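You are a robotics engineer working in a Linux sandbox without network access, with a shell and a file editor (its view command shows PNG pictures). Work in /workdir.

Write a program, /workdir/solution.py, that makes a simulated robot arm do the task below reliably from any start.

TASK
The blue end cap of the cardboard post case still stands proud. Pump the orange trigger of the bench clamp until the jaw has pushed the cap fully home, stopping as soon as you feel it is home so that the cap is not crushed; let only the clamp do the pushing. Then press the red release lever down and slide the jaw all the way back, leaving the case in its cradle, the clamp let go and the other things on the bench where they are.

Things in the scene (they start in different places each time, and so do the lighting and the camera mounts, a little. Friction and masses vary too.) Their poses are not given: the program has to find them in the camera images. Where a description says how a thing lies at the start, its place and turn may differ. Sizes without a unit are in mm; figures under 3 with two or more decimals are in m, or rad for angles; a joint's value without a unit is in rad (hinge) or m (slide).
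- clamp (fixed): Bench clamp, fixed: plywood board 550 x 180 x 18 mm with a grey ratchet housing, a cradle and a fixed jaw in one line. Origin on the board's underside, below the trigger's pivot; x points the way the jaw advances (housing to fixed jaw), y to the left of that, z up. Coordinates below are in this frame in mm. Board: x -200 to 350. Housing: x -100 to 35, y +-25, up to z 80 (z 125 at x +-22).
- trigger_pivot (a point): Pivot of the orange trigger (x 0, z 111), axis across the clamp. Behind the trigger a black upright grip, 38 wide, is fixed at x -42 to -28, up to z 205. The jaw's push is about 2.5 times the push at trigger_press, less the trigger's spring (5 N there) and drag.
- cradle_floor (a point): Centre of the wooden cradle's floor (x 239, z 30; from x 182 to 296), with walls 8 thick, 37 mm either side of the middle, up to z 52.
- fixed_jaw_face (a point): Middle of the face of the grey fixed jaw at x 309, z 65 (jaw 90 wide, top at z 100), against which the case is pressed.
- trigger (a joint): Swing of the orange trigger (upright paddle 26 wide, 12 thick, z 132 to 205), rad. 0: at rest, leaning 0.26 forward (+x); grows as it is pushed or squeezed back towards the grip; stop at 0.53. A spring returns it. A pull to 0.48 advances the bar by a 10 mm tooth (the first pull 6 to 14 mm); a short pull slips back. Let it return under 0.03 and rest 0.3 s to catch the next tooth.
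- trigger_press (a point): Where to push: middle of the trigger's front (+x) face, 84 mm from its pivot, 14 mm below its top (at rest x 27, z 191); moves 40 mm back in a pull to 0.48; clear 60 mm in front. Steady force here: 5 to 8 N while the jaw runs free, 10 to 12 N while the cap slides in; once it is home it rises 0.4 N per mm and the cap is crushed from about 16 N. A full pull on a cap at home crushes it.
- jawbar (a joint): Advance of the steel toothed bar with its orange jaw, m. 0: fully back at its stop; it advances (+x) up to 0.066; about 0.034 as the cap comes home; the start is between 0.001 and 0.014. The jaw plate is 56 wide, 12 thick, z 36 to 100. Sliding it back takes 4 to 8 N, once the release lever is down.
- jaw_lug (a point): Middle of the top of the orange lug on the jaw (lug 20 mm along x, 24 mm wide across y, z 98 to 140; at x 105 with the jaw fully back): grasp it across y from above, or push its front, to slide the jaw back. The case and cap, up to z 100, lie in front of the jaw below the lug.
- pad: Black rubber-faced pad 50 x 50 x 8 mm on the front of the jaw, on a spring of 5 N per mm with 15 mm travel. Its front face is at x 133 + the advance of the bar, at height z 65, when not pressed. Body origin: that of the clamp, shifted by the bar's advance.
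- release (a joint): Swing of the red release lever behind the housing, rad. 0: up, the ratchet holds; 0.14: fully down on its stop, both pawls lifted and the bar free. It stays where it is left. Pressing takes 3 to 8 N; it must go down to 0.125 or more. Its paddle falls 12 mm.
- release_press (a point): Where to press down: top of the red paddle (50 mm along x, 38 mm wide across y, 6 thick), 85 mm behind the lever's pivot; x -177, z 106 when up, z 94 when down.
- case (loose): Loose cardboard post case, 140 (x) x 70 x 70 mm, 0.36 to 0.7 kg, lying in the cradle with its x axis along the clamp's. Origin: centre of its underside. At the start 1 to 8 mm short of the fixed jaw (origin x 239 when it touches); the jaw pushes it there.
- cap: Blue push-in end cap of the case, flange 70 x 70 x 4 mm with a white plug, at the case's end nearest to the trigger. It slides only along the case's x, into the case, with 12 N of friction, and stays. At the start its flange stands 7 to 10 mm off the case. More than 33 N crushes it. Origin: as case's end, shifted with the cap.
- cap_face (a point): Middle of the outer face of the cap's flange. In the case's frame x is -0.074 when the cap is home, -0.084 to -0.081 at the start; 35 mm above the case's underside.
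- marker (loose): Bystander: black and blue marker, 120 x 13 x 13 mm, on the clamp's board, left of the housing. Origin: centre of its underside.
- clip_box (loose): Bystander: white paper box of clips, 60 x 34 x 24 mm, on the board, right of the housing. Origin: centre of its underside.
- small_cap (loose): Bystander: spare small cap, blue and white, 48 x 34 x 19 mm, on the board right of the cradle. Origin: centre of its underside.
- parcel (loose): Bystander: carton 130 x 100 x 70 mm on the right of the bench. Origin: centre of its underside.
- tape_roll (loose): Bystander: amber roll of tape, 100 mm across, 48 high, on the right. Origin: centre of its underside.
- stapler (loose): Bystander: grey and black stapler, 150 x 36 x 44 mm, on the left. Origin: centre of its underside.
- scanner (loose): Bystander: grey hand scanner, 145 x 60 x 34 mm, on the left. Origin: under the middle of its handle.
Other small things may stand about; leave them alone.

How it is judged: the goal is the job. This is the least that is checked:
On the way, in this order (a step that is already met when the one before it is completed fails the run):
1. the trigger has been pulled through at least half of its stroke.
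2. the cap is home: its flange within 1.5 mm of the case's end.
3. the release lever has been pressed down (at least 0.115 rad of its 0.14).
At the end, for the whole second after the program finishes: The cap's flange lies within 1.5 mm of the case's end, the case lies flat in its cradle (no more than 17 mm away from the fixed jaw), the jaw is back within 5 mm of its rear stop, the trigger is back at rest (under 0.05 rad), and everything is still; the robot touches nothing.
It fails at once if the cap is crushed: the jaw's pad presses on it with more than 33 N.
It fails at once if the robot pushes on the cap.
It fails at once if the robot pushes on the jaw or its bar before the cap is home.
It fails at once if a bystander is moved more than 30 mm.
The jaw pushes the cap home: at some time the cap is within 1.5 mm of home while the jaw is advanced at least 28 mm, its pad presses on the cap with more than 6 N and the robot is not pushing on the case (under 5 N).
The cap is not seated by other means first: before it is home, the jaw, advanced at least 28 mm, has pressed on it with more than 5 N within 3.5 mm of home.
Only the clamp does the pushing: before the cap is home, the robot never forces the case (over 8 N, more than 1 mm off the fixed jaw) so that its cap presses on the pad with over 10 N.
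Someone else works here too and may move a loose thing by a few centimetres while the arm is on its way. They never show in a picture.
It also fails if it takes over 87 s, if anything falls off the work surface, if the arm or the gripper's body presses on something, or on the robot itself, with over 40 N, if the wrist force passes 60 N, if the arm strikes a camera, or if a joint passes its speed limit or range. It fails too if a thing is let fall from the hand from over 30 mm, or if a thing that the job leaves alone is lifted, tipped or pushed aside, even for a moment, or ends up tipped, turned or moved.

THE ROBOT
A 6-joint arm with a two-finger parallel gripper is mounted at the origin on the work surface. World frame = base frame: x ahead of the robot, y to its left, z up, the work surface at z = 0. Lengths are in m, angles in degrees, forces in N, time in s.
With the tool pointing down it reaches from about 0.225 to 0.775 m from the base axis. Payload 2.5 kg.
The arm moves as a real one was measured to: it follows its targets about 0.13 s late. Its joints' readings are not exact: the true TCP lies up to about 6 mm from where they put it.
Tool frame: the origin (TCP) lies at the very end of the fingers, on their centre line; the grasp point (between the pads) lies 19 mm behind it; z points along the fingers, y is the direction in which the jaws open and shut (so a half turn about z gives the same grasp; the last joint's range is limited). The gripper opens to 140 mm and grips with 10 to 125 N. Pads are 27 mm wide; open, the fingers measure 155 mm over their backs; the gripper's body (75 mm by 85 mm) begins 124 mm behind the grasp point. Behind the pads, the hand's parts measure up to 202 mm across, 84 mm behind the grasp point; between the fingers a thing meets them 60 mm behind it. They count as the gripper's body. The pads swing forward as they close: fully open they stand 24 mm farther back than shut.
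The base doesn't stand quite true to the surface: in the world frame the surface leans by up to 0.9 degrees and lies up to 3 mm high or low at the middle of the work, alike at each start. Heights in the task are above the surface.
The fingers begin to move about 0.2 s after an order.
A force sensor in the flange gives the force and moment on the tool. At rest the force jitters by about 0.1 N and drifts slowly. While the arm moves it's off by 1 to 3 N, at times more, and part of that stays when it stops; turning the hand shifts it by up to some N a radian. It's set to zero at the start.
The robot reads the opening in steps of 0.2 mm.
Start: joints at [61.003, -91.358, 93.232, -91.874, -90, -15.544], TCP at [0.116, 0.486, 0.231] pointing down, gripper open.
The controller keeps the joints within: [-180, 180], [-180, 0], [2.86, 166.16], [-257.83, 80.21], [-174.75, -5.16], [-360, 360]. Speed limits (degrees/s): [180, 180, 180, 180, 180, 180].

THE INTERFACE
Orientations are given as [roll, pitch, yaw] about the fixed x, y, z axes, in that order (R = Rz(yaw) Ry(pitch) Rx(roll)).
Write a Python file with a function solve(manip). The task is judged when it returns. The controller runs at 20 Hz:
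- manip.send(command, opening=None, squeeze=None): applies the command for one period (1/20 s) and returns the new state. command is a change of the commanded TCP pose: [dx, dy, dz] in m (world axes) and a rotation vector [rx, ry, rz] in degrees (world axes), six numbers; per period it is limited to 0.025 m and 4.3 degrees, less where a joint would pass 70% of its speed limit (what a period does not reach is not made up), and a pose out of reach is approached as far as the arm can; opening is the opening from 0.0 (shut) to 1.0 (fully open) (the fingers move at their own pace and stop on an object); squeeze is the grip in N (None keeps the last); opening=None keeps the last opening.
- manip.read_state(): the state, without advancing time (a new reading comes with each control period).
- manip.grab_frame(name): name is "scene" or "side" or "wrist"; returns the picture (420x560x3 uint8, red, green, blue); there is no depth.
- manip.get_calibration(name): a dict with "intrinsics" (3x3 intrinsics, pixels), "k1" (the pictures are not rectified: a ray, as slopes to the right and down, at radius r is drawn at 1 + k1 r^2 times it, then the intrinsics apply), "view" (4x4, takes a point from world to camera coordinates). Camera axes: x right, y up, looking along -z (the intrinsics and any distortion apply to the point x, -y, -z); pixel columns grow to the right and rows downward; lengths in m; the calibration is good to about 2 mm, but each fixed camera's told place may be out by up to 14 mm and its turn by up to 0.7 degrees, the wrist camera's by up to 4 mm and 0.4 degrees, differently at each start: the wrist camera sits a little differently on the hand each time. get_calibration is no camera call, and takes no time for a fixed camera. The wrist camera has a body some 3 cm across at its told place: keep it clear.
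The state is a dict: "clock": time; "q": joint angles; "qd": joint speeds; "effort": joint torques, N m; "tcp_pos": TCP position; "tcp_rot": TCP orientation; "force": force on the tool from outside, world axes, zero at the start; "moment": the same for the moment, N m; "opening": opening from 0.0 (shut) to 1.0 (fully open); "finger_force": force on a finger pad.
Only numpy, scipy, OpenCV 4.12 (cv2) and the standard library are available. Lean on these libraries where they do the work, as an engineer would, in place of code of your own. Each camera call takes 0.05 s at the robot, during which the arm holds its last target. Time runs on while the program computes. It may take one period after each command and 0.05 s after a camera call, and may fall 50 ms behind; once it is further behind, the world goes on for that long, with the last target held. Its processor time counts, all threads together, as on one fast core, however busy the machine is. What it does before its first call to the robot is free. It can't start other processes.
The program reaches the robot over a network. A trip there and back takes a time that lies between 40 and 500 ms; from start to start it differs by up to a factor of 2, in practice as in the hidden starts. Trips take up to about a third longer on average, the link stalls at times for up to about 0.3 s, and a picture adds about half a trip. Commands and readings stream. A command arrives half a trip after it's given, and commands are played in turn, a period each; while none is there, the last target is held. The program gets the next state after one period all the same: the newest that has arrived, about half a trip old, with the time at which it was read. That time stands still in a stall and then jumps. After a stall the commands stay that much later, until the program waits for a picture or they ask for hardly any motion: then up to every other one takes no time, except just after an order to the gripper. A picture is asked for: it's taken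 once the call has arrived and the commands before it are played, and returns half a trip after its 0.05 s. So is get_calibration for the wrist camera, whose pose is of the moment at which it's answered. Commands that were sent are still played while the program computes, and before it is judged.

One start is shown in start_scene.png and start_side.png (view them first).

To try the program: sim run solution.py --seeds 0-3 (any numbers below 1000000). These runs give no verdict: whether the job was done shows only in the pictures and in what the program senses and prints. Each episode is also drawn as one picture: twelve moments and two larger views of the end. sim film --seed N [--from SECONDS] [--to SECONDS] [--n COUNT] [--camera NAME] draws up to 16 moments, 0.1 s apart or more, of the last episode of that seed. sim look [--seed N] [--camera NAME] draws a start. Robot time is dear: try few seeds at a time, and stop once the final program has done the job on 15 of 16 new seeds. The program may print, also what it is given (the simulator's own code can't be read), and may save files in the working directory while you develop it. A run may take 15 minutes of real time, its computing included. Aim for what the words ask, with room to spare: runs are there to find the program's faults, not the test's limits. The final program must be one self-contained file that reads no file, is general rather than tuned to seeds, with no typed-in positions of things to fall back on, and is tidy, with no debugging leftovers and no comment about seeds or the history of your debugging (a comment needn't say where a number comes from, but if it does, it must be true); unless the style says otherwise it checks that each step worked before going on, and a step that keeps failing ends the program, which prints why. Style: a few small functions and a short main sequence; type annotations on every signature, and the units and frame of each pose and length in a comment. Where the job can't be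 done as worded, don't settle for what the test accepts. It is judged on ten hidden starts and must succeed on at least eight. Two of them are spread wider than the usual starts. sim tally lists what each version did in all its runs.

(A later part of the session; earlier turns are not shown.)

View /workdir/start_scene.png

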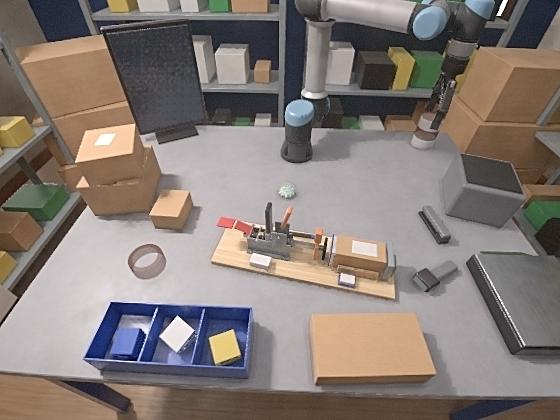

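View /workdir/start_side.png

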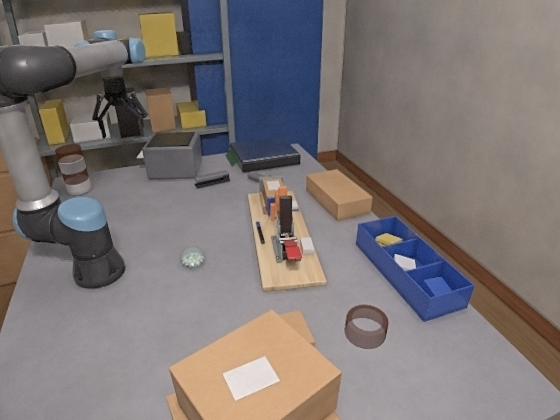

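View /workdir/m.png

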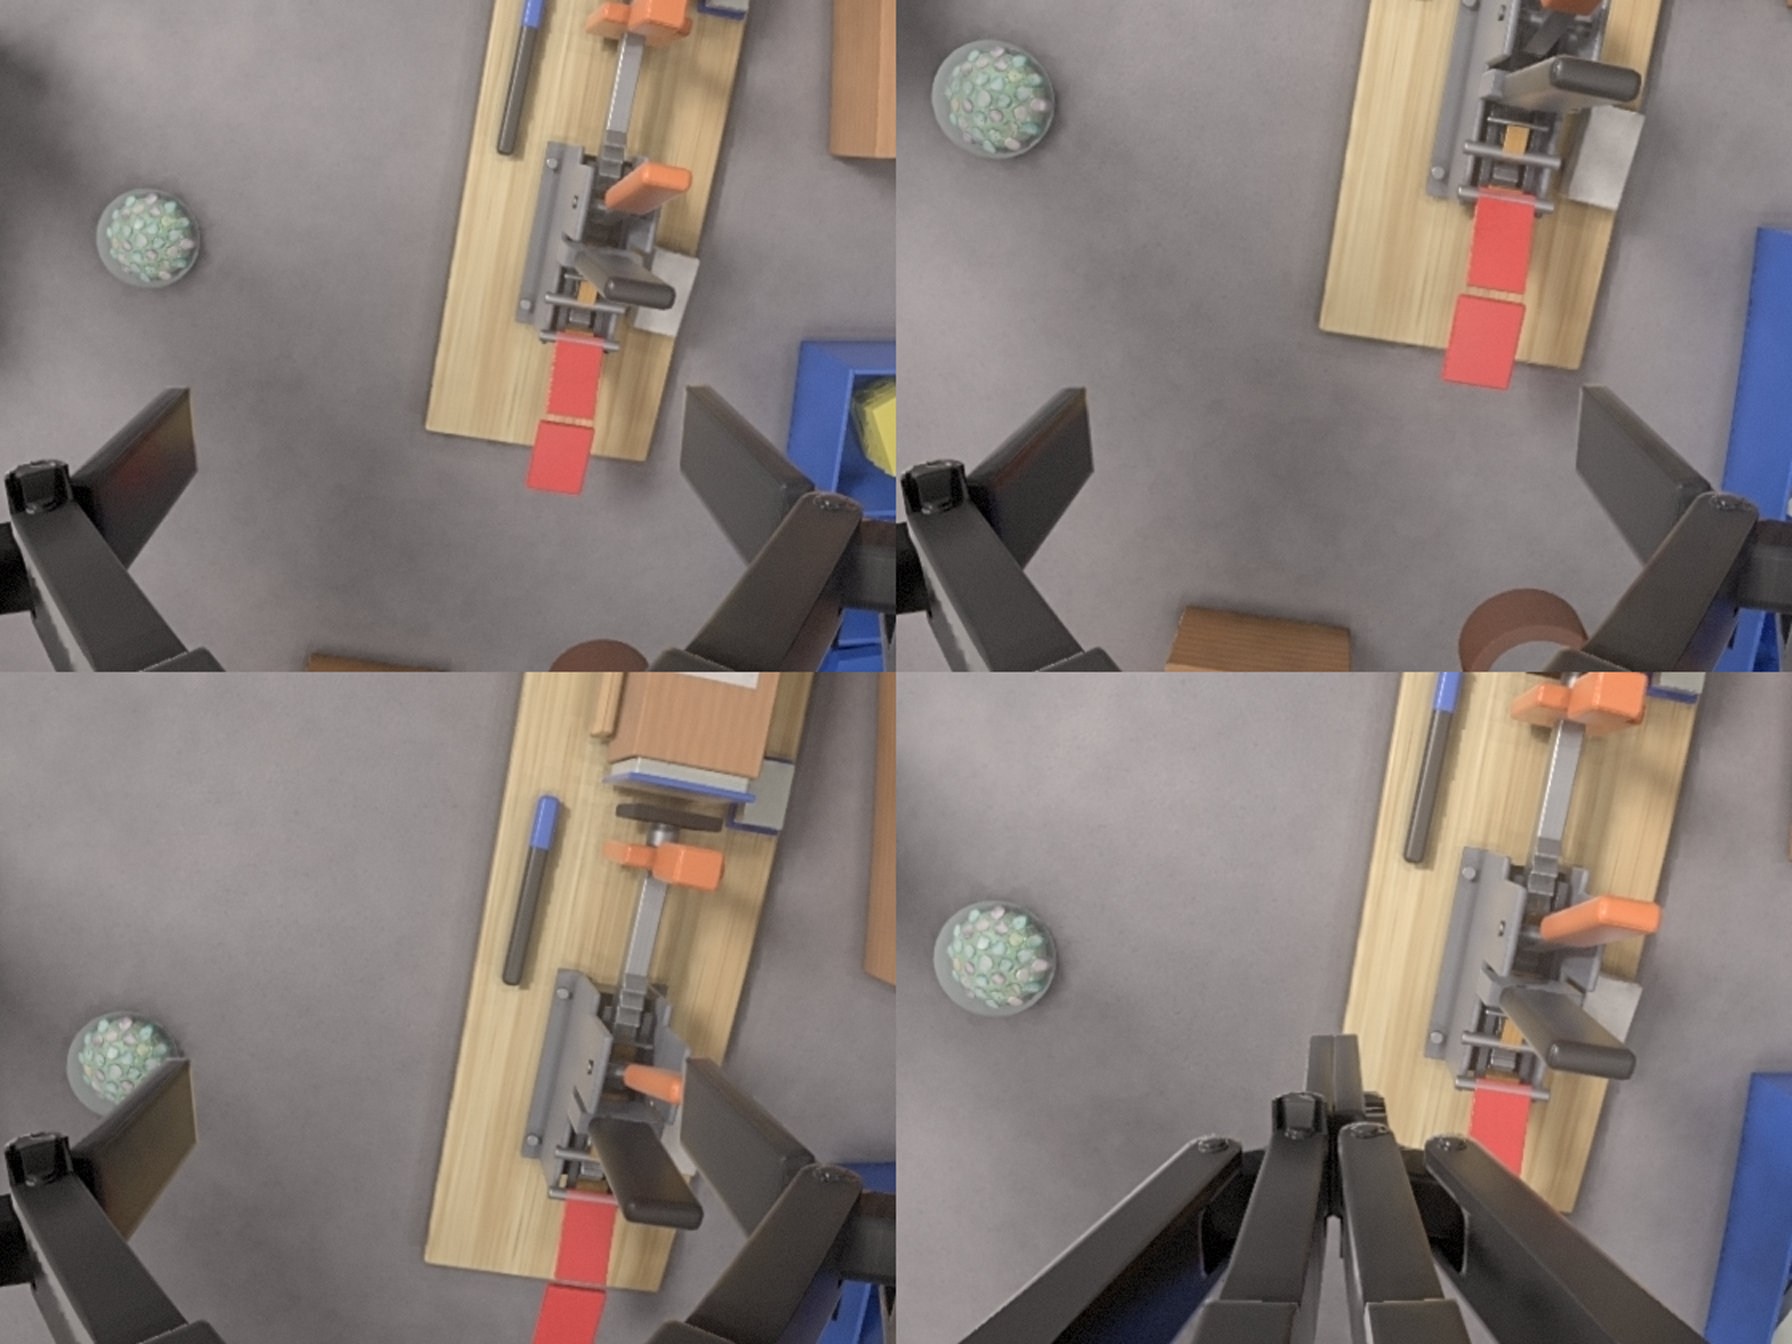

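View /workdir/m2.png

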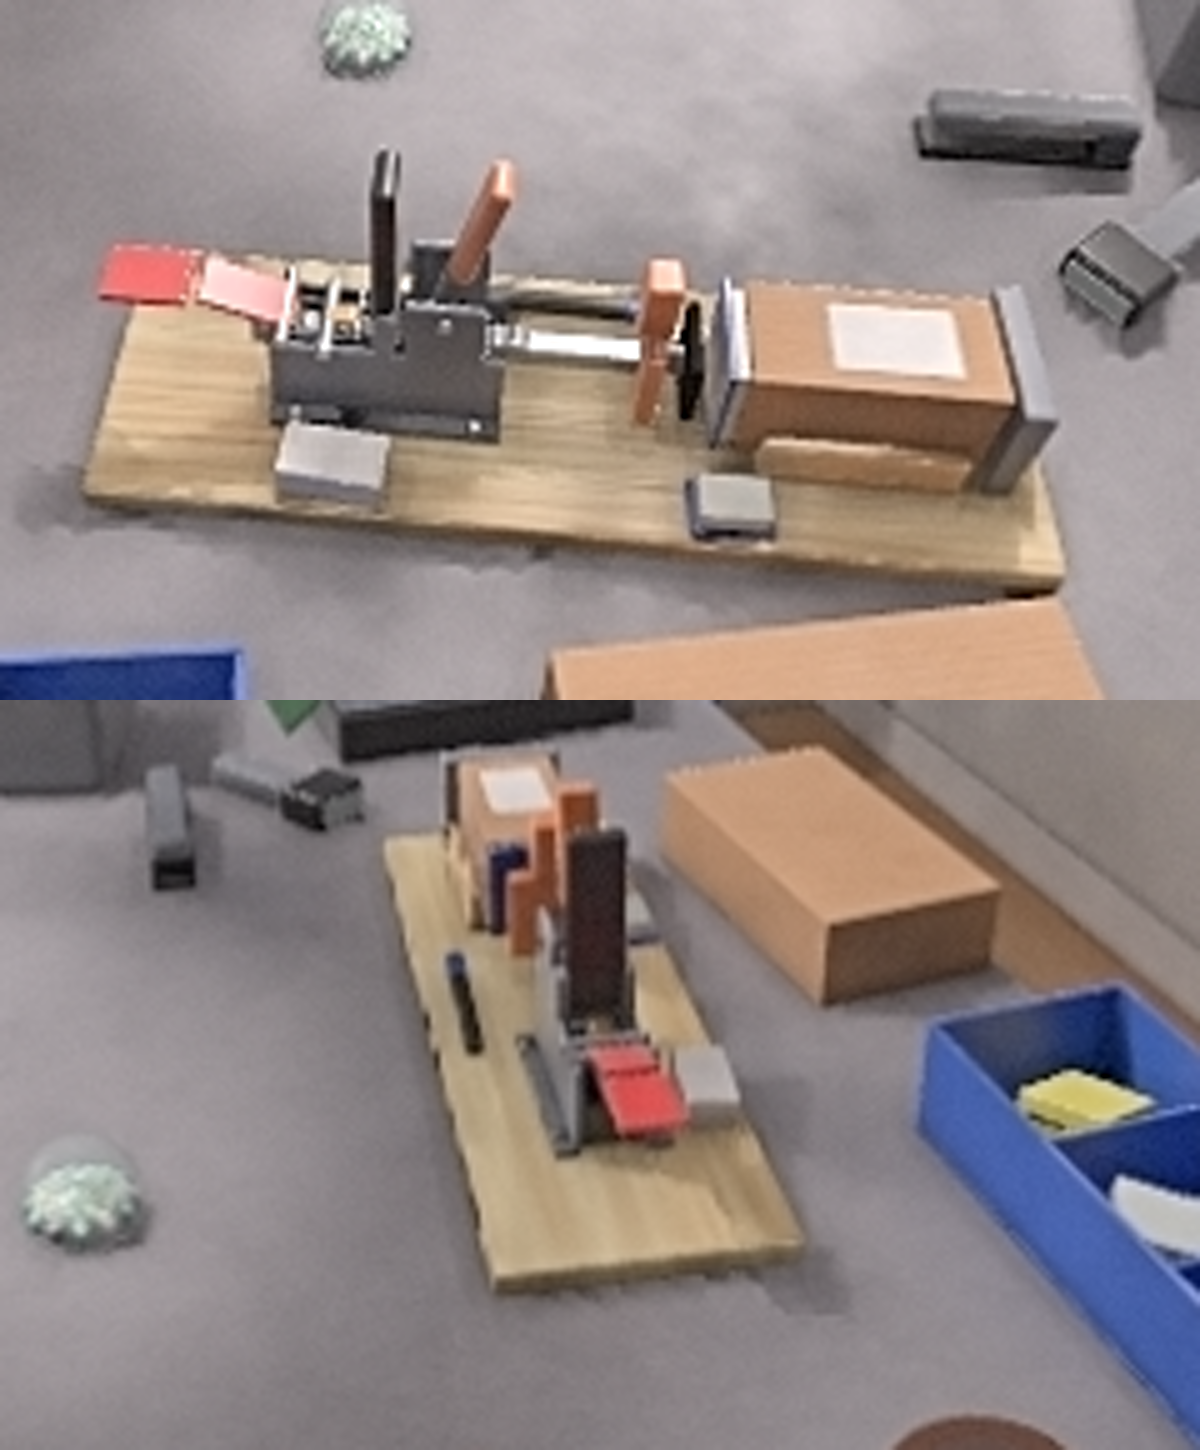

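```bash
cd /workdir; cat > col.py <<'E'
import cv2,numpy as np,pickle,glob
o=pickle.load(open(glob.glob('d/probe*')[0],'rb'))
im=o[5][1]; h=cv2.cvtColor(im,cv2.COLOR_RGB2HSV_FULL)
for n,(x,y) in dict(lugtop=(700,868),lugside=(665,860),plate=(630,853),trig=(655,1085),red=(585,1240),case=(690,720),wood=(520,1100),blue=(680,786),plug=(680,775),table=(300,900),cradle=(603,710)).items():
    x=int(x/1.6);y=int((y-672)/1.6); print(n,im[y,x],h[y,x])
rows=[]
for i in range(1,7):
    im=cv2.imread(f'pics/look_{i}.png')[170:310,150:430]; h=cv2.cvtColor(im,cv2.COLOR_BGR2HSV_FULL).astype(int)
    H=(h[...,0]+128)%256-128;S=h[...,1];V=h[...,2]
    m=np.zeros_like(im); m[(abs(H+2)<8)&(S>90)&(V>90)]=(0,0,255); m[(H>=7)&(H<=18)&(S>130)&(V>90)]=(0,160,255); m[(H>=24)&(H<=40)&(S>50)&(V>90)]=(0,110,110)
    rows.append(np.hstack([im,m]))
cv2.imwrite('m.png',cv2.resize(np.hstack([np.vstack(rows[:3]),np.vstack(rows[3:])]),None,fx=1.8,fy=1.8,interpolation=0))
E
python3 col.py
```

View /workdir/m.png

```text
lugtop [220 137  96] [ 14 144 220]
lugside [210 129  88] [ 14 148 210]
plate [221 143 106] [ 14 133 221]
trig [204 133  96] [ 15 135 204]
red [205  86  83] [  1 152 205]
case [190 149 116] [ 19  99 190]
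wood [187 165 129] [ 26  79 187]
blue [110 116 159] [165  79 159]
plug [176 172 165] [ 27  16 176]
table [154 147 147] [  0  12 154]
cradle [214 180 143] [ 22  85 214]
```

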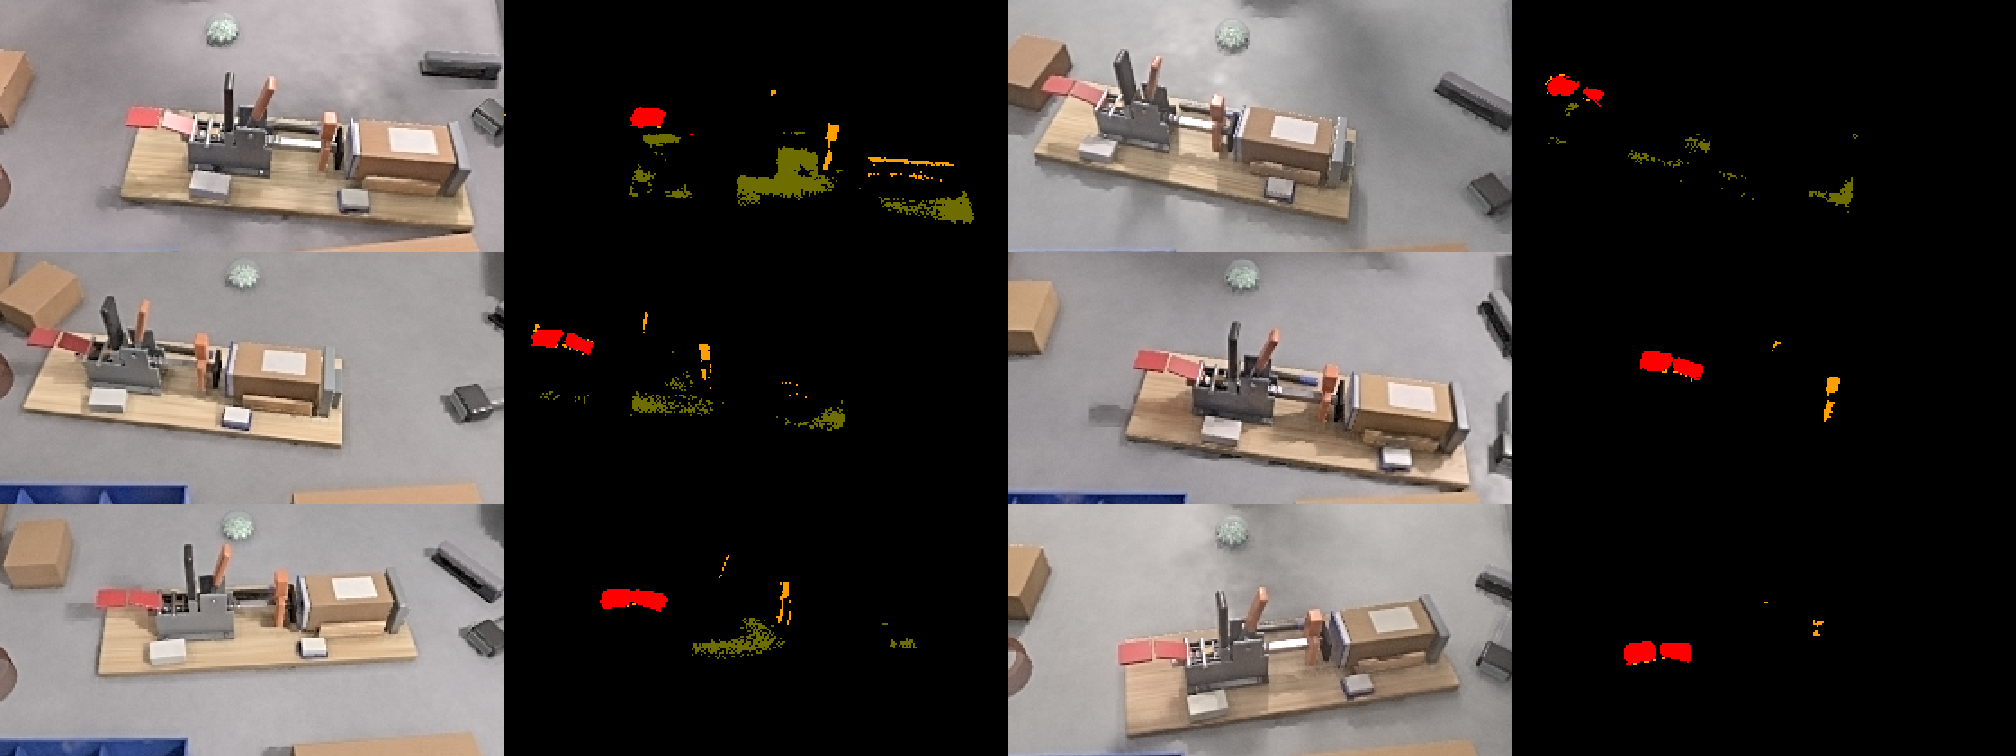

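```bash
cd /workdir; cat > vis.py <<'E'
"""Seat the post case's cap with the bench clamp, then release the clamp and slide its jaw back.

Lengths are in m, forces in N, times in s and angles in rad. "World" is the robot's base frame.
"Clamp frame": origin under the trigger's pivot, x the way the jaw advances, z up.
"""
from dataclasses import dataclass
from typing import Any, Callable

import cv2
import numpy as np
from scipy.ndimage import map_coordinates
from scipy.optimize import minimize
from scipy.spatial.transform import Rotation

cv2.setNumThreads(1)

# The clamp's geometry (clamp frame, m and rad).
PIVOT = np.array([0.0, 0.0, 0.111])         # trigger's pivot
TRIGGER_LEAN = 0.26                         # trigger's forward lean at rest
TRIGGER_TOP = np.array([0.025, 0.0, 0.205])  # middle of the trigger's top at rest
PADDLE = np.array([-0.177, 0.0, 0.106])     # middle of the release paddle's top, lever up
LUG = np.array([0.105, 0.0, 0.140])         # middle of the lug's top, jaw fully back
CASE_TOP = 0.100                            # height of the top of the case and its cap
X, Y, Z = np.eye(3)


class Failure(Exception):
    """A step did not work and the job cannot go on."""


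# ---------------------------------------------------------------- seeing

def to_world(pose: np.ndarray, points: np.ndarray) -> np.ndarray:
    """Clamp-frame points (m) in the world; pose is the clamp's world [x, y, z (m), yaw (rad)]."""
    return Rotation.from_euler("z", pose[3]).apply(points) + pose[:3]


class View:
    """One picture in Lab colours, read at world points."""

    def __init__(self, picture: np.ndarray, calibration: dict) -> None:
        self.lab = cv2.cvtColor(picture.astype(np.float32) / 255, cv2.COLOR_RGB2Lab)
        self.calibration = calibration

    def redness(self, blur: float) -> np.ndarray:
        """The green-to-red channel, smoothed over blur pixels."""
        return cv2.GaussianBlur(self.lab[..., 1], (0, 0), blur)

    def read(self, channel: np.ndarray, points: np.ndarray) -> np.ndarray:
        """The channel's values at world points (m, shape (..., 3)); NaN outside the picture."""
        view, k = np.asarray(self.calibration["view"]), np.asarray(self.calibration["intrinsics"])
        local = points @ view[:3, :3].T + view[:3, 3]
        right, down = -local[..., 0] / local[..., 2], local[..., 1] / local[..., 2]
        radius2 = np.minimum(right**2 + down**2, 2.0)  # the lens model folds back far outside
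        scale = 1 + self.calibration["k1"] * radius2
        pixels = [k[1, 1] * down * scale + k[1, 2], k[0, 0] * right * scale + k[0, 2]]
        return map_coordinates(channel, pixels, order=1, cval=np.nan)


def search_clamp(views: list[View], xs: np.ndarray, ys: np.ndarray, yaws: np.ndarray,
                 spot: float) -> np.ndarray:
    """The clamp pose on a world grid (m, m, rad) that puts paddle, trigger and lug on red spots.

    spot is the size of such a spot in pixels.
    """
    marks = np.array([PADDLE - 0.012 * X, PADDLE + 0.012 * X, TRIGGER_TOP - 0.008 * Z, LUG + 0.007 * X])
    origins = np.stack(np.meshgrid(xs, ys, [0.0]), -1).reshape(-1, 1, 3)
    spots = [np.sqrt(np.maximum(v.redness(spot) - v.redness(4 * spot), 0)) for v in views]
    scores = np.zeros((len(yaws), len(origins)))
    for row, yaw in zip(scores, yaws):
        points = origins + Rotation.from_euler("z", yaw).apply(marks)
        row += sum(np.nansum(v.read(s, points), axis=1) for v, s in zip(views, spots))
    i, j = np.unravel_index(scores.argmax(), scores.shape)
    return np.append(origins[j, 0], yaws[i])


def outline(centre: np.ndarray, length: float, width: float, lean: float = 0.0) -> np.ndarray:
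    """Pairs of points just inside and outside the rear, front, right and left edges of a top face.

    The face's centre (clamp frame), length along x and width are in m, its forward lean in rad.
    The result has shape (inside/outside, edge, point, 3), clamp frame, m.
    """
    half, along = np.array([length, width, 0.0]) / 2, np.linspace(-0.7, 0.7, 9)[:, None]
    edges = [(-X, Y), (X, Y), (-Y, X), (Y, X)]
    points = np.array([[(n + along * t) * half + side * n for n, t in edges] for side in (-0.0012, 0.0012)])
    return points @ Rotation.from_euler("y", lean).as_matrix().T + centre


def contrast(view: View, redness: np.ndarray, pose: np.ndarray, pairs: np.ndarray) -> float:
    """How much redder the inside points are than the outside ones (clamp frame, m), on average."""
    inside, outside = view.read(redness, to_world(pose, pairs.reshape(-1, 3))).reshape(2, -1)
    return float(np.nan_to_num(inside - outside).mean())


def jaw_advance(view: View, pose: np.ndarray) -> float:
    """The jaw's advance (m), from the rear edge of its lug in a picture taken from ahead of it."""
    edge, redness = outline(LUG, 0.020, 0.024)[:, 0], view.redness(1.0)
    advances = np.arange(-0.006, 0.046, 0.0002)
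    scores = [contrast(view, redness, pose, edge + a * X) for a in advances]
    if max(scores) < 4:
        raise Failure("the jaw's lug is not to be seen")
    return float(advances[np.argmax(scores)])


def fit_clamp(rear: View, front: View, guess: np.ndarray) -> np.ndarray:
    """Refine the clamp's world pose on the edges in a picture of its rear and one of its front."""
    shifts = np.arange(-0.036, 0.037, 0.003)
    pose = search_clamp([rear, front], guess[0] + shifts, guess[1] + shifts,
                        guess[3] + np.arange(-0.14, 0.15, 0.02), spot=5.0)
    paddle, trigger = outline(PADDLE, 0.050, 0.038), outline(TRIGGER_TOP, 0.012, 0.026, TRIGGER_LEAN)
    units = np.array([0.001, 0.001, 0.001, 0.005])
    for blur in (5.0, 2.5, 1.2):
        lug = outline(LUG + max(jaw_advance(front, pose), 0.0) * X, 0.020, 0.024) if blur < 5 else outline(LUG + .007 * X, .020, .024)
        rear_red, front_red = rear.redness(blur), front.redness(blur)
        parts = [(rear, rear_red, paddle[:, [0, 2, 3]]), (rear, rear_red, trigger[:, [1, 2, 3]]),
                 (front, front_red, trigger[:, [0, 2, 3]]), (front, front_red, lug[:, [2, 3]])]
        fit = minimize(lambda p: -sum(contrast(v, red, p * units, pairs) for v, red, pairs in parts),
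                       pose / units, method="Nelder-Mead",
                       options={"initial_simplex": pose / units + blur * np.vstack([np.zeros(4), np.eye(4)]),
                                "xatol": 0.1, "fatol": 0.01})
        pose = fit.x * units
    sharpness = [contrast(v, red, pose, pairs) for v, red, pairs in parts]
    print('sharp',np.round(sharpness,1))
    return pose
E
cat > t.py <<'E'
from vis import *
import pickle,glob,time
o=pickle.load(open(glob.glob('d/probe*')[0],'rb'))
V=[View(x[1],x[2]) for x in o]
t=time.time()
g=search_clamp(V[:1],np.arange(.3,.78,.007),np.arange(-.4,.4,.007),np.arange(-np.pi,np.pi,.04),1.5);print(g,time.time()-t)
for i in range(2,7):
    im=cv2.imread(f'pics/look_{i}.png')[...,::-1]
    print(i,search_clamp([View(im,o[0][2])],np.arange(.3,.78,.007),np.arange(-.4,.4,.007),np.arange(-np.pi,np.pi,.04),1.5))
t=time.time()
p=fit_clamp(V[3],V[5],g);print(p,time.time()-t,jaw_advance(V[5],p))
E
python3 t.py
```

```text
[ 0.629      -0.008       0.          1.37840735] 0.5909585952758789
2 [ 0.594      -0.19        0.          1.13840735]
3 [0.587      0.006      0.         1.37840735]
4 [ 0.608      -0.176       0.          1.05840735]
5 [ 0.615      -0.015       0.          1.33840735]
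6 [0.664      0.034      0.         1.49840735]
sharp [14.4  8.3  0.1  4.7]
[ 0.6106331  -0.01192039 -0.0123506   1.40639543] 0.20432376861572266 0.011399999999999971
```

```bash
cd /workdir; cp vis.py exp.py; cat >> exp.py <<'E'

import pickle
LOG=[];PICS=[]
class Arm:
    def __init__(s,m):
        s.m=m; s.state=m.read_state(); s.p=np.array(s.state['tcp_pos']); s.r=Rotation.from_euler('xyz',s.state['tcp_rot'],degrees=True); s.tag=''
    def step(s,p,r=None,opening=None):
        r=s.r if r is None else r
        s.state=s.m.send([*(p-s.p),*(r*s.r.inv()).as_rotvec(degrees=True)],opening=opening); s.p,s.r=p,r
        LOG.append((s.tag,p.copy(),s.state))
    def wait(s,t,opening=None):
        for _ in range(round(t*20)): s.step(s.p,opening=opening)
    def move(s,p,r=None,v=.25,settle=True):
        p0,r0=s.p,s.r; rv=((r or r0)*r0.inv()).as_rotvec() if r is not None else np.zeros(3)
        n=int(20*max(np.linalg.norm(p-p0)/v,np.linalg.norm(rv)/.7,.4))+1
        for u in np.arange(1,n+1)/n:
            w=u*u*(3-2*u); s.step(p0+(p-p0)*w,Rotation.from_rotvec(rv*w)*r0)
        if settle: s.wait(.5)
    def look(s,n):
        im,c=s.m.grab_frame(n),s.m.get_calibration(n); PICS.append((s.tag,im,c)); return View(im,c)
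def hand(pose,tilt=0.): return Rotation.from_euler('xyz',[np.pi,tilt,pose[3]])
TILT=.35
def tip(pose,a):
    return to_world(pose,PIVOT+Rotation.from_euler('y',TRIGGER_LEAN-a).apply([.006,0,.084])+.0135*np.array([np.cos(TILT),0,-np.sin(TILT)]))
def solve(m):
    a=Arm(m)
    try: run(a)
    finally: pickle.dump((LOG,PICS,a.pose),open(f'/workdir/d/exp_{int(PICS[0][1].sum())}.pk','wb')); print(int(PICS[0][1].sum()))
def run(a):
    a.pose=g=search_clamp([a.look('scene')],np.arange(.3,.78,.007),np.arange(-.4,.4,.007),np.arange(-np.pi,np.pi,.04),1.5)
    a.move(a.p+.07*Z,settle=False)
    a.move(to_world(g,np.array([-.05,0,.28])),hand(g)); rear=a.look('wrist')
    a.move(to_world(g,np.array([.09,0,.24]))); front=a.look('wrist')
    a.pose=pose=fit_clamp(rear,front,g); print(g,pose,jaw_advance(front,pose),a.state['clock'])
    ex=to_world(pose,X)-pose[:3]
    a.wait(.1,0.)
    a.move(tip(pose,0)+.025*ex+.04*Z,hand(pose,TILT)); a.wait(.5)
    a.move(tip(pose,0)+.02*ex)
    for k in range(4):
        a.tag=f'pre{k}'
        adv=jaw_advance(a.look('wrist'),pose); print('adv',adv,a.state['clock'])
        a.move(tip(pose,-.1)); f0=np.mean([l[2]['force'] for l in LOG[-4:]],0)
        a.tag=f'pull{k}'; th=-.1
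        while th<.58:
            th+=.05*(.012 if adv<.025 else .006)/.084; a.step(tip(pose,th))
            f=(a.state['force']-f0)@ex
            if f>14.5: break
        print(k,th,f); a.wait(.6)
        a.tag=f'back{k}'
        for t in np.linspace(th,-.1,24): a.step(tip(pose,t))
        a.wait(.4)
        a.move(tip(pose,0)+.02*ex)
        if th<.44: break
    a.tag='cap'; print('adv',jaw_advance(a.look('wrist'),pose))
    a.move(to_world(pose,np.array([.09,0,.19])),hand(pose)); print('adv',jaw_advance(a.look('wrist'),pose))
    a.move(to_world(pose,np.array([.09,0,.24])),settle=False)
    a.move(to_world(pose,PADDLE+.134*Z),settle=False)
    a.move(to_world(pose,PADDLE+.012*Z)); f0=a.state['force']; a.tag='rel'
    for i in range(100):
        a.step(a.p-.0004*Z)
        if (a.state['force']-f0)[2]>14: break
    a.wait(.5); a.tag='up'
    a.move(to_world(pose,PADDLE+.134*Z),settle=False)
    a.move(to_world(pose,np.array([.175,0,.24])),settle=False)
    a.move(to_world(pose,np.array([.175,0,.124]))); f0=a.state['force']; a.tag='lug'
    for i in range(110):
        a.step(a.p-.0005*ex)
        if (a.state['force']-f0)@ex>15: break
    a.wait(.5); a.tag='end'
    a.move(a.p+.005*ex,settle=False); a.move(a.p+.06*Z,settle=False)
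    a.move(to_world(pose,np.array([.09,0,.19]))); print('adv',jaw_advance(a.look('wrist'),pose))
E
cat > plot.py <<'E'
import pickle,sys,numpy as np,cv2
from vis import *
L,P,pose=pickle.load(open(sys.argv[1],'rb'))
Rz=Rotation.from_euler('z',pose[3]).inv()
tags=[t for t in dict.fromkeys(l[0] for l in L) if t.startswith(('pull','rel','lug'))]
panels=[]
for t in tags:
    idx=[i for i,l in enumerate(L) if l[0]==t]; f0=np.mean([L[i][2]['force'] for i in range(idx[0]-4,idx[0])],0)
    if t.startswith('pull'): idx=idx+[i for i,l in enumerate(L) if l[0]=='back'+t[4:]]
    p=Rz.apply([L[i][2]['tcp_pos']-pose[:3] for i in idx]); f=Rz.apply([L[i][2]['force']-f0 for i in idx])
    im=np.full((480,900,3),255,np.uint8)
    if t.startswith('pull'):
        c=p-.0135*np.array([np.cos(.35),0,-np.sin(.35)])-PIVOT; x=(.26+np.arctan2(6,84)-np.arctan2(c[:,0],c[:,2]))*84
        tq=(f[:,0]*c[:,2]-f[:,2]*c[:,0])/np.hypot(c[:,0],c[:,2])
    elif t=='rel': x=(.106-p[:,2])*1000; tq=f[:,2]
    else: x=(.1585-p[:,0])*1000; tq=f[:,0]
    q=lambda x,y:(int((x+10)*14),int(400-y*18))
    for v in range(-10,55,5): cv2.line(im,q(v,-5),q(v,25),(220,)*3); cv2.putText(im,str(v),q(v,-4),0,.4,(0,0,0))
    for v in range(-4,24,2): cv2.line(im,q(-10,v),q(55,v),(220,)*3); cv2.putText(im,str(v),q(-10,v),0,.4,(0,0,0))
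    for y,col in ((f[:,1],(0,180,0)),(f[:,2],(255,150,0)),(tq,(0,0,255))):
        cv2.polylines(im,[np.array([q(a,b) for a,b in zip(x,y)])],False,col)
    for a,b in zip(x,tq): cv2.circle(im,q(a,b),2,(0,0,200),-1)
    cv2.putText(im,t+' max %.1f'%tq.max(),(60,20),0,.6,(0,0,0)); panels.append(im)
if len(panels)%2: panels.append(panels[0]*0)
cv2.imwrite('m.png',np.vstack([np.hstack(panels[i:i+2]) for i in range(0,len(panels),2)]))
ims=[p[1][...,::-1] for p in P]
while len(ims)%3: ims.append(ims[0]*0)
cv2.imwrite('m2.png',np.vstack([np.hstack(ims[i:i+3]) for i in range(0,len(ims),3)]))
E
sim run exp.py --seeds 1; python3 plot.py $(ls -t d/exp*|head -1)
```

View /workdir/m.png

View /workdir/m2.png

```text
seed 1: ran (62.39 s, 0.73 s of it while the program computed)
  peaks (forces smoothed over 0.04 s; joint_speed as a share of its limit): {'wrist_N': 35.52, 'joint_speed': 0.28}
  printed:
    sharp [11.2 12.5 13.3  8.3]
    [ 0.629      -0.008       0.          1.37840735] [ 6.05810533e-01 -1.08626409e-02  1.11874182e-03  1.41551664e+00] 0.01279999999999997 6.25
    adv 0.011999999999999967 9.375
    0 0.5714285714285704 14.756787572489639
    adv 0.025999999999999947 18.5917
    1 0.5571428571428557 15.394107798510978
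    adv 0.03399999999999993 32.3167
    2 0.2928571428571423 15.499416449967196
    adv 0.03419999999999993
    adv 0.03459999999999993
    adv 0.0015999999999999868
    84206370
seed 1 drawn, picture: /workdir/pics/film_2_1.png
1 run
```

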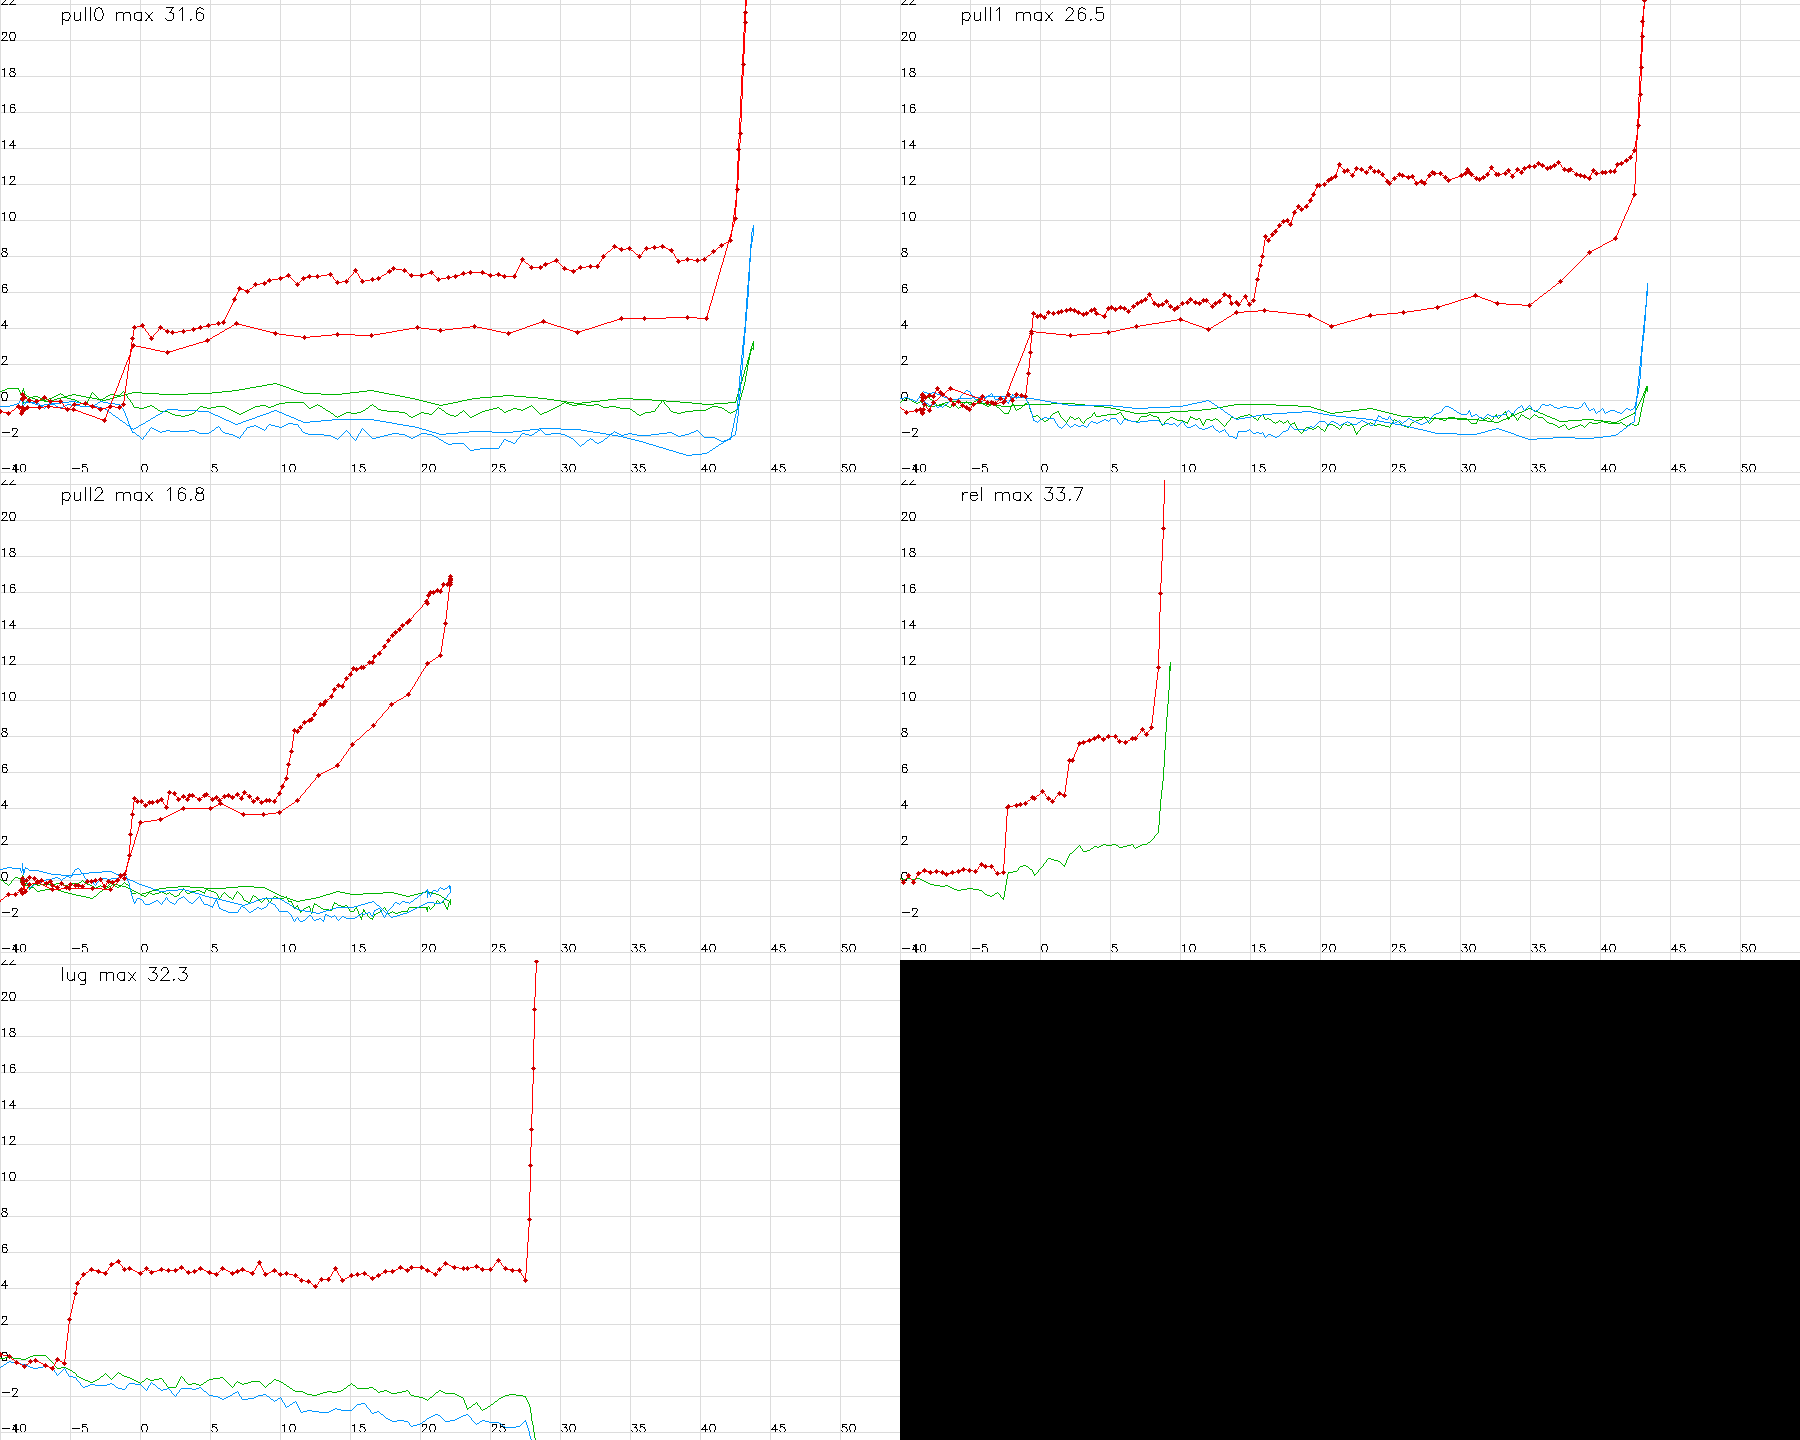

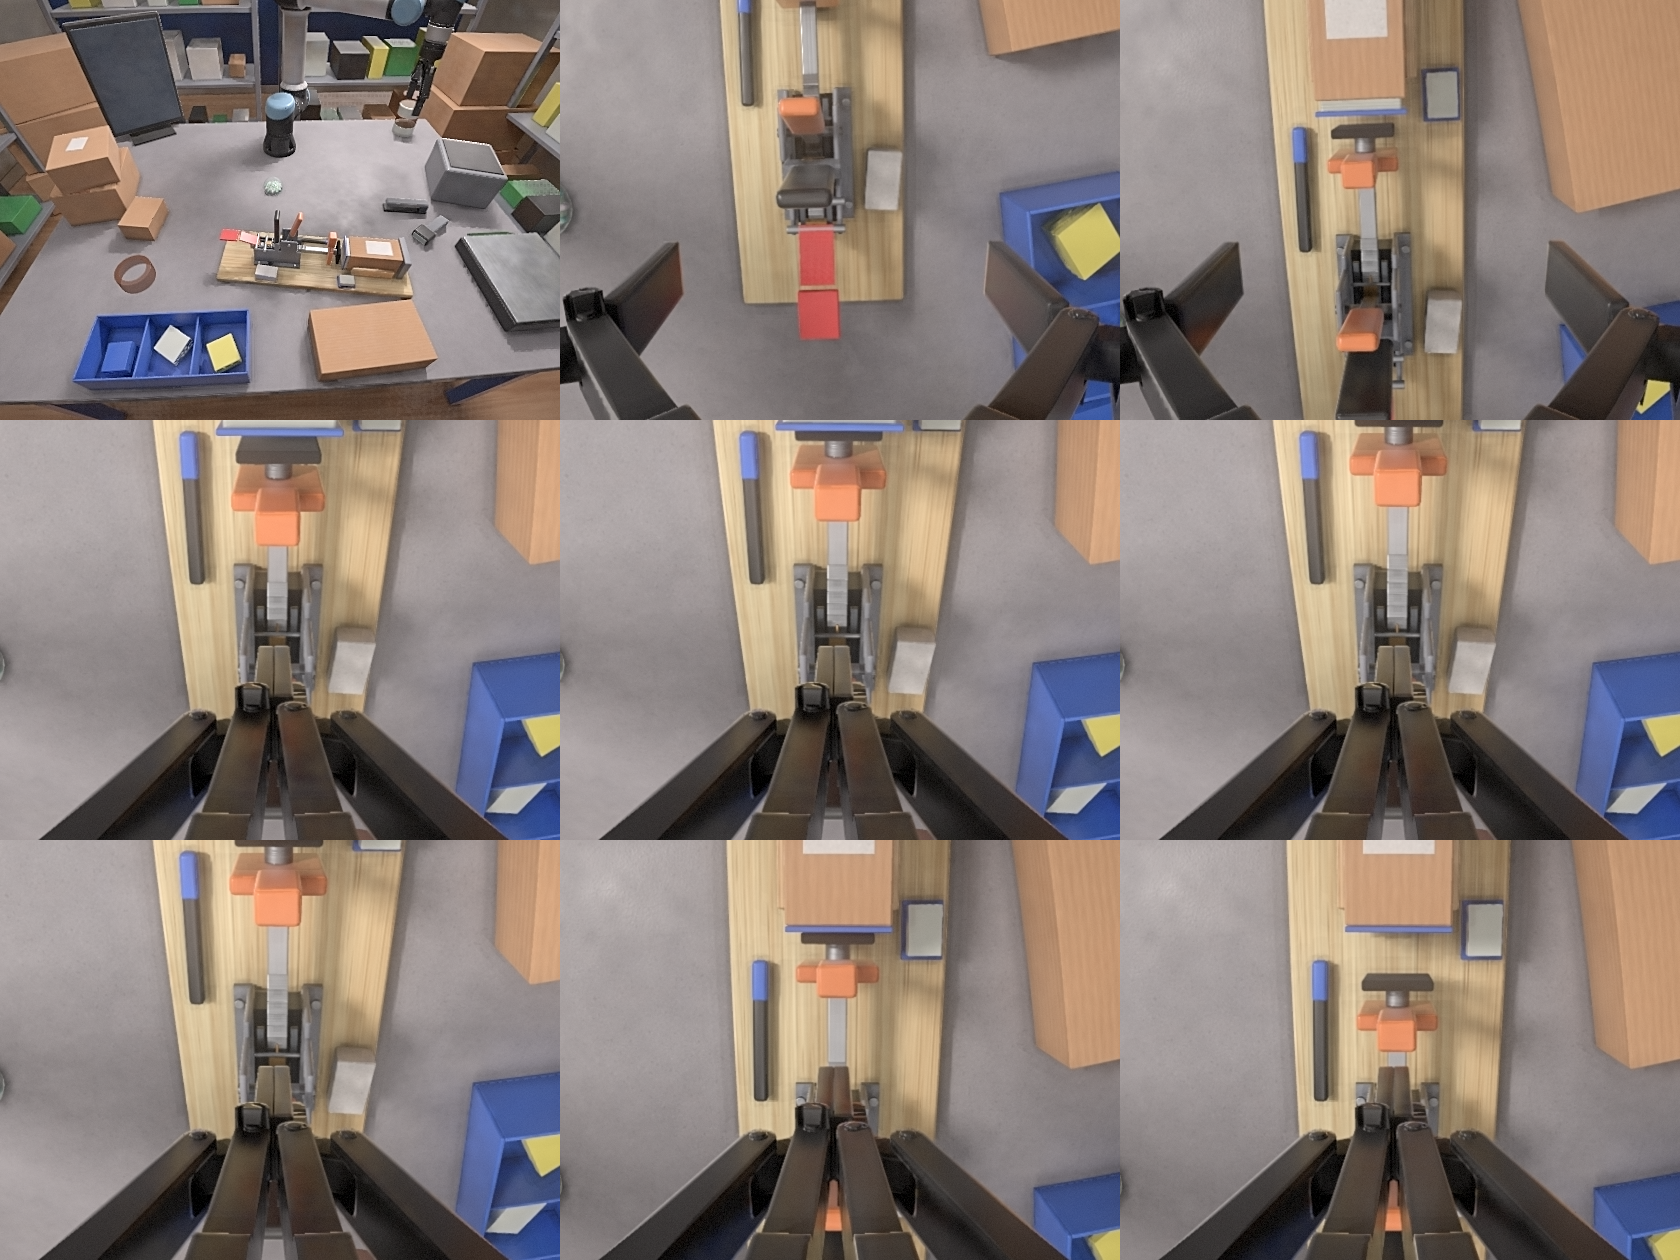

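```bash
cd /workdir; cat > t.py <<'E'
from vis import *
import pickle,glob
np.set_printoptions(linewidth=250,suppress=True,precision=1)
L,P,pose=pickle.load(open(glob.glob('d/exp*')[0],'rb'))
for t in ('pull0','pull2','lug'):
    print(t,np.array([np.linalg.norm(l[1]-l[2]['tcp_pos'])*1000 for l in L if l[0]==t])[::2])
c=np.array([l[2]['clock'] for l in L]); d=np.diff(c); print([(round(a,1),round(b,2)) for a,b in zip(c,d) if b>.12])
xs=np.arange(.148,.180,.001)
for i in (2,7,8):
    v=View(P[i][1],P[i][2]); g=np.stack(np.meshgrid(xs,np.linspace(-.022,.022,15),[.1]),-1).reshape(-1,3)
    print(xs*1000)
    for ch in range(3): print(v.read(v.lab[...,ch],to_world(pose,g)).reshape(15,-1).mean(0))
cv2.imwrite('m.png',np.hstack([cv2.resize(P[i][1][60:150,180:350,::-1],None,fx=4,fy=4,interpolation=0) for i in (2,7,8)]))
E
python3 t.py
```

View /workdir/m.png

```text
pull0 [0.6 1.8 2.8 3.2 3.4 3.4 3.3 3.4 3.3 3.6 4.  4.  4.3 4.  4.1 4.2 4.3 4.3 4.5 4.4 4.6 4.8 4.5 4.4 4.4 4.4 4.5 4.5 4.5 4.5 4.6 4.4 4.6 4.5 4.4 4.4 4.5 4.5 4.7 4.7 4.6 4.7 4.7 4.7 4.7 4.7 4.8 4.9 4.8 4.3 4.3 4.2 4.2]
pull2 [0.3 0.9 1.4 1.6 1.6 1.6 1.7 1.7 1.7 1.7 1.6 1.7 1.6 1.6 1.7 1.7 2.1 2.3 2.3 2.4 2.4 2.4 2.3 2.3 2.5 2.3 2.4 2.5 2.4 2.4 2.4 2.4 2.4 2.4 2.4 2.5 2.7 2.8 3.  3.  3.  3.3 3.2 3.2 3.3 3.4 3.5 3.5 3.6 3.6 3.6 3.7 3.8 4.4 5.  4.1 4.  3.6 3.1 2.6 2.4]
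lug [0.5 1.5 2.3 2.7 2.9 3.4 2.7 3.1 3.3 3.3 3.3 3.3 3.5 3.2 3.4 3.6 4.1 3.9 4.  4.1 3.9 4.2 3.9 4.1 4.1 4.  4.1 4.  3.9 4.  4.  3.9 3.9 4.  4.  3.9 3.9 4.  3.9 3.9 3.9 3.9 4.2 3.9 3.9 4.  3.9 3.9 4.2 5.  5.3 5.1 4.9 4.9 4.8]
[(np.float64(4.7), np.float64(0.45)), (np.float64(6.2), np.float64(0.57)), (np.float64(9.4), np.float64(0.47)), (np.float64(18.6), np.float64(0.47)), (np.float64(26.8), np.float64(0.16)), (np.float64(32.3), np.float64(0.47)), (np.float64(38.9), np.float64(0.27)), (np.float64(39.8), np.float64(0.13)), (np.float64(41.5), np.float64(0.12)), (np.float64(42.3), np.float64(0.48)), (np.float64(43.8), np.float64(0.46)), (np.float64(59.2), np.float64(0.15))]
[148. 149. 150. 151. 152. 153. 154. 155. 156. 157. 158. 159. 160. 161. 162. 163. 164. 165. 166. 167. 168. 169. 170. 171. 172. 173. 174. 175. 176. 177. 178. 179.]
[36.5 39.3 51.1 60.4 60.5 59.4 60.2 61.3 58.  52.7 53.7 52.2 54.  68.9 75.5 74.3 75.8 75.7 75.3 76.5 71.3 59.  64.3 67.2 67.3 67.3 67.5 67.2 67.2 67.2 67.  66.9]
[ 2.9  3.   3.   2.8  2.9  3.1  3.3  3.6  4.8  6.9  8.2  7.8  5.   2.   0.4 -0.2 -0.4 -0.4 -0.1  0.9  3.1  6.3  8.8 10.5 11.2 11.3 11.4 11.4 11.4 11.4 11.5 11.5]
[  7.3   9.7  12.4  14.9  16.7  16.8  14.2   7.2  -4.8 -18.1 -26.1 -25.9 -17.9  -7.1   0.4   4.1   5.4   5.9   6.4   7.9  10.9  16.   19.8  22.2  23.5  24.   24.   24.1  24.1  24.1  24.1  24.1]
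[148. 149. 150. 151. 152. 153. 154. 155. 156. 157. 158. 159. 160. 161. 162. 163. 164. 165. 166. 167. 168. 169. 170. 171. 172. 173. 174. 175. 176. 177. 178. 179.]
[61.5 61.3 62.4 62.  60.8 60.5 60.5 60.1 58.2 55.6 55.3 48.5 35.1 31.9 32.2 31.5 30.7 28.4 26.2 40.4 55.3 55.6 51.2 46.8 58.2 67.7 67.8 68.  68.1 68.  68.  67.9]
[ 9.9  7.5  5.4  4.2  3.7  3.5  3.6  3.6  3.7  3.9  3.9  4.1  4.6  4.8  4.9  5.   5.2  5.5  6.5  8.1  9.6 10.6 10.3  9.6 10.  11.  11.6 11.8 11.7 11.8 11.8 11.8]
[ 18.1  16.9  15.9  15.2  14.9  14.7  14.5  14.4  14.2  14.   13.1  11.6  10.    8.2   7.4   7.2   6.8   4.1  -4.5 -16.9 -27.  -30.2 -23.7  -7.4  10.1  19.2  23.3  24.3  24.5  24.5  24.5  24.5]
[148. 149. 150. 151. 152. 153. 154. 155. 156. 157. 158. 159. 160. 161. 162. 163. 164. 165. 166. 167. 168. 169. 170. 171. 172. 173. 174. 175. 176. 177. 178. 179.]
[73.5 73.2 72.6 72.7 73.3 72.8 72.1 71.4 70.9 70.1 69.  67.9 67.1 66.  64.4 61.3 56.8 54.6 53.4 50.4 55.1 55.9 51.7 47.7 59.2 68.  68.2 68.4 68.3 68.4 68.3 68.3]
[ 3.1  3.1  2.9  3.   2.9  3.   2.9  3.   3.   3.   3.   3.   3.   3.1  2.9  3.   3.2  3.3  3.9  5.8  8.4  9.8  9.6  9.   9.6 10.6 11.4 11.5 11.6 11.6 11.6 11.6]
[ 22.   21.9  21.8  21.6  21.6  21.5  21.4  21.2  21.   20.8  20.5  20.2  19.9  19.4  18.9  18.1  16.8  13.3   3.9 -11.1 -24.3 -28.9 -22.7  -6.5  10.6  19.5  23.3  24.2  24.4  24.4  24.5  24.5]
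```

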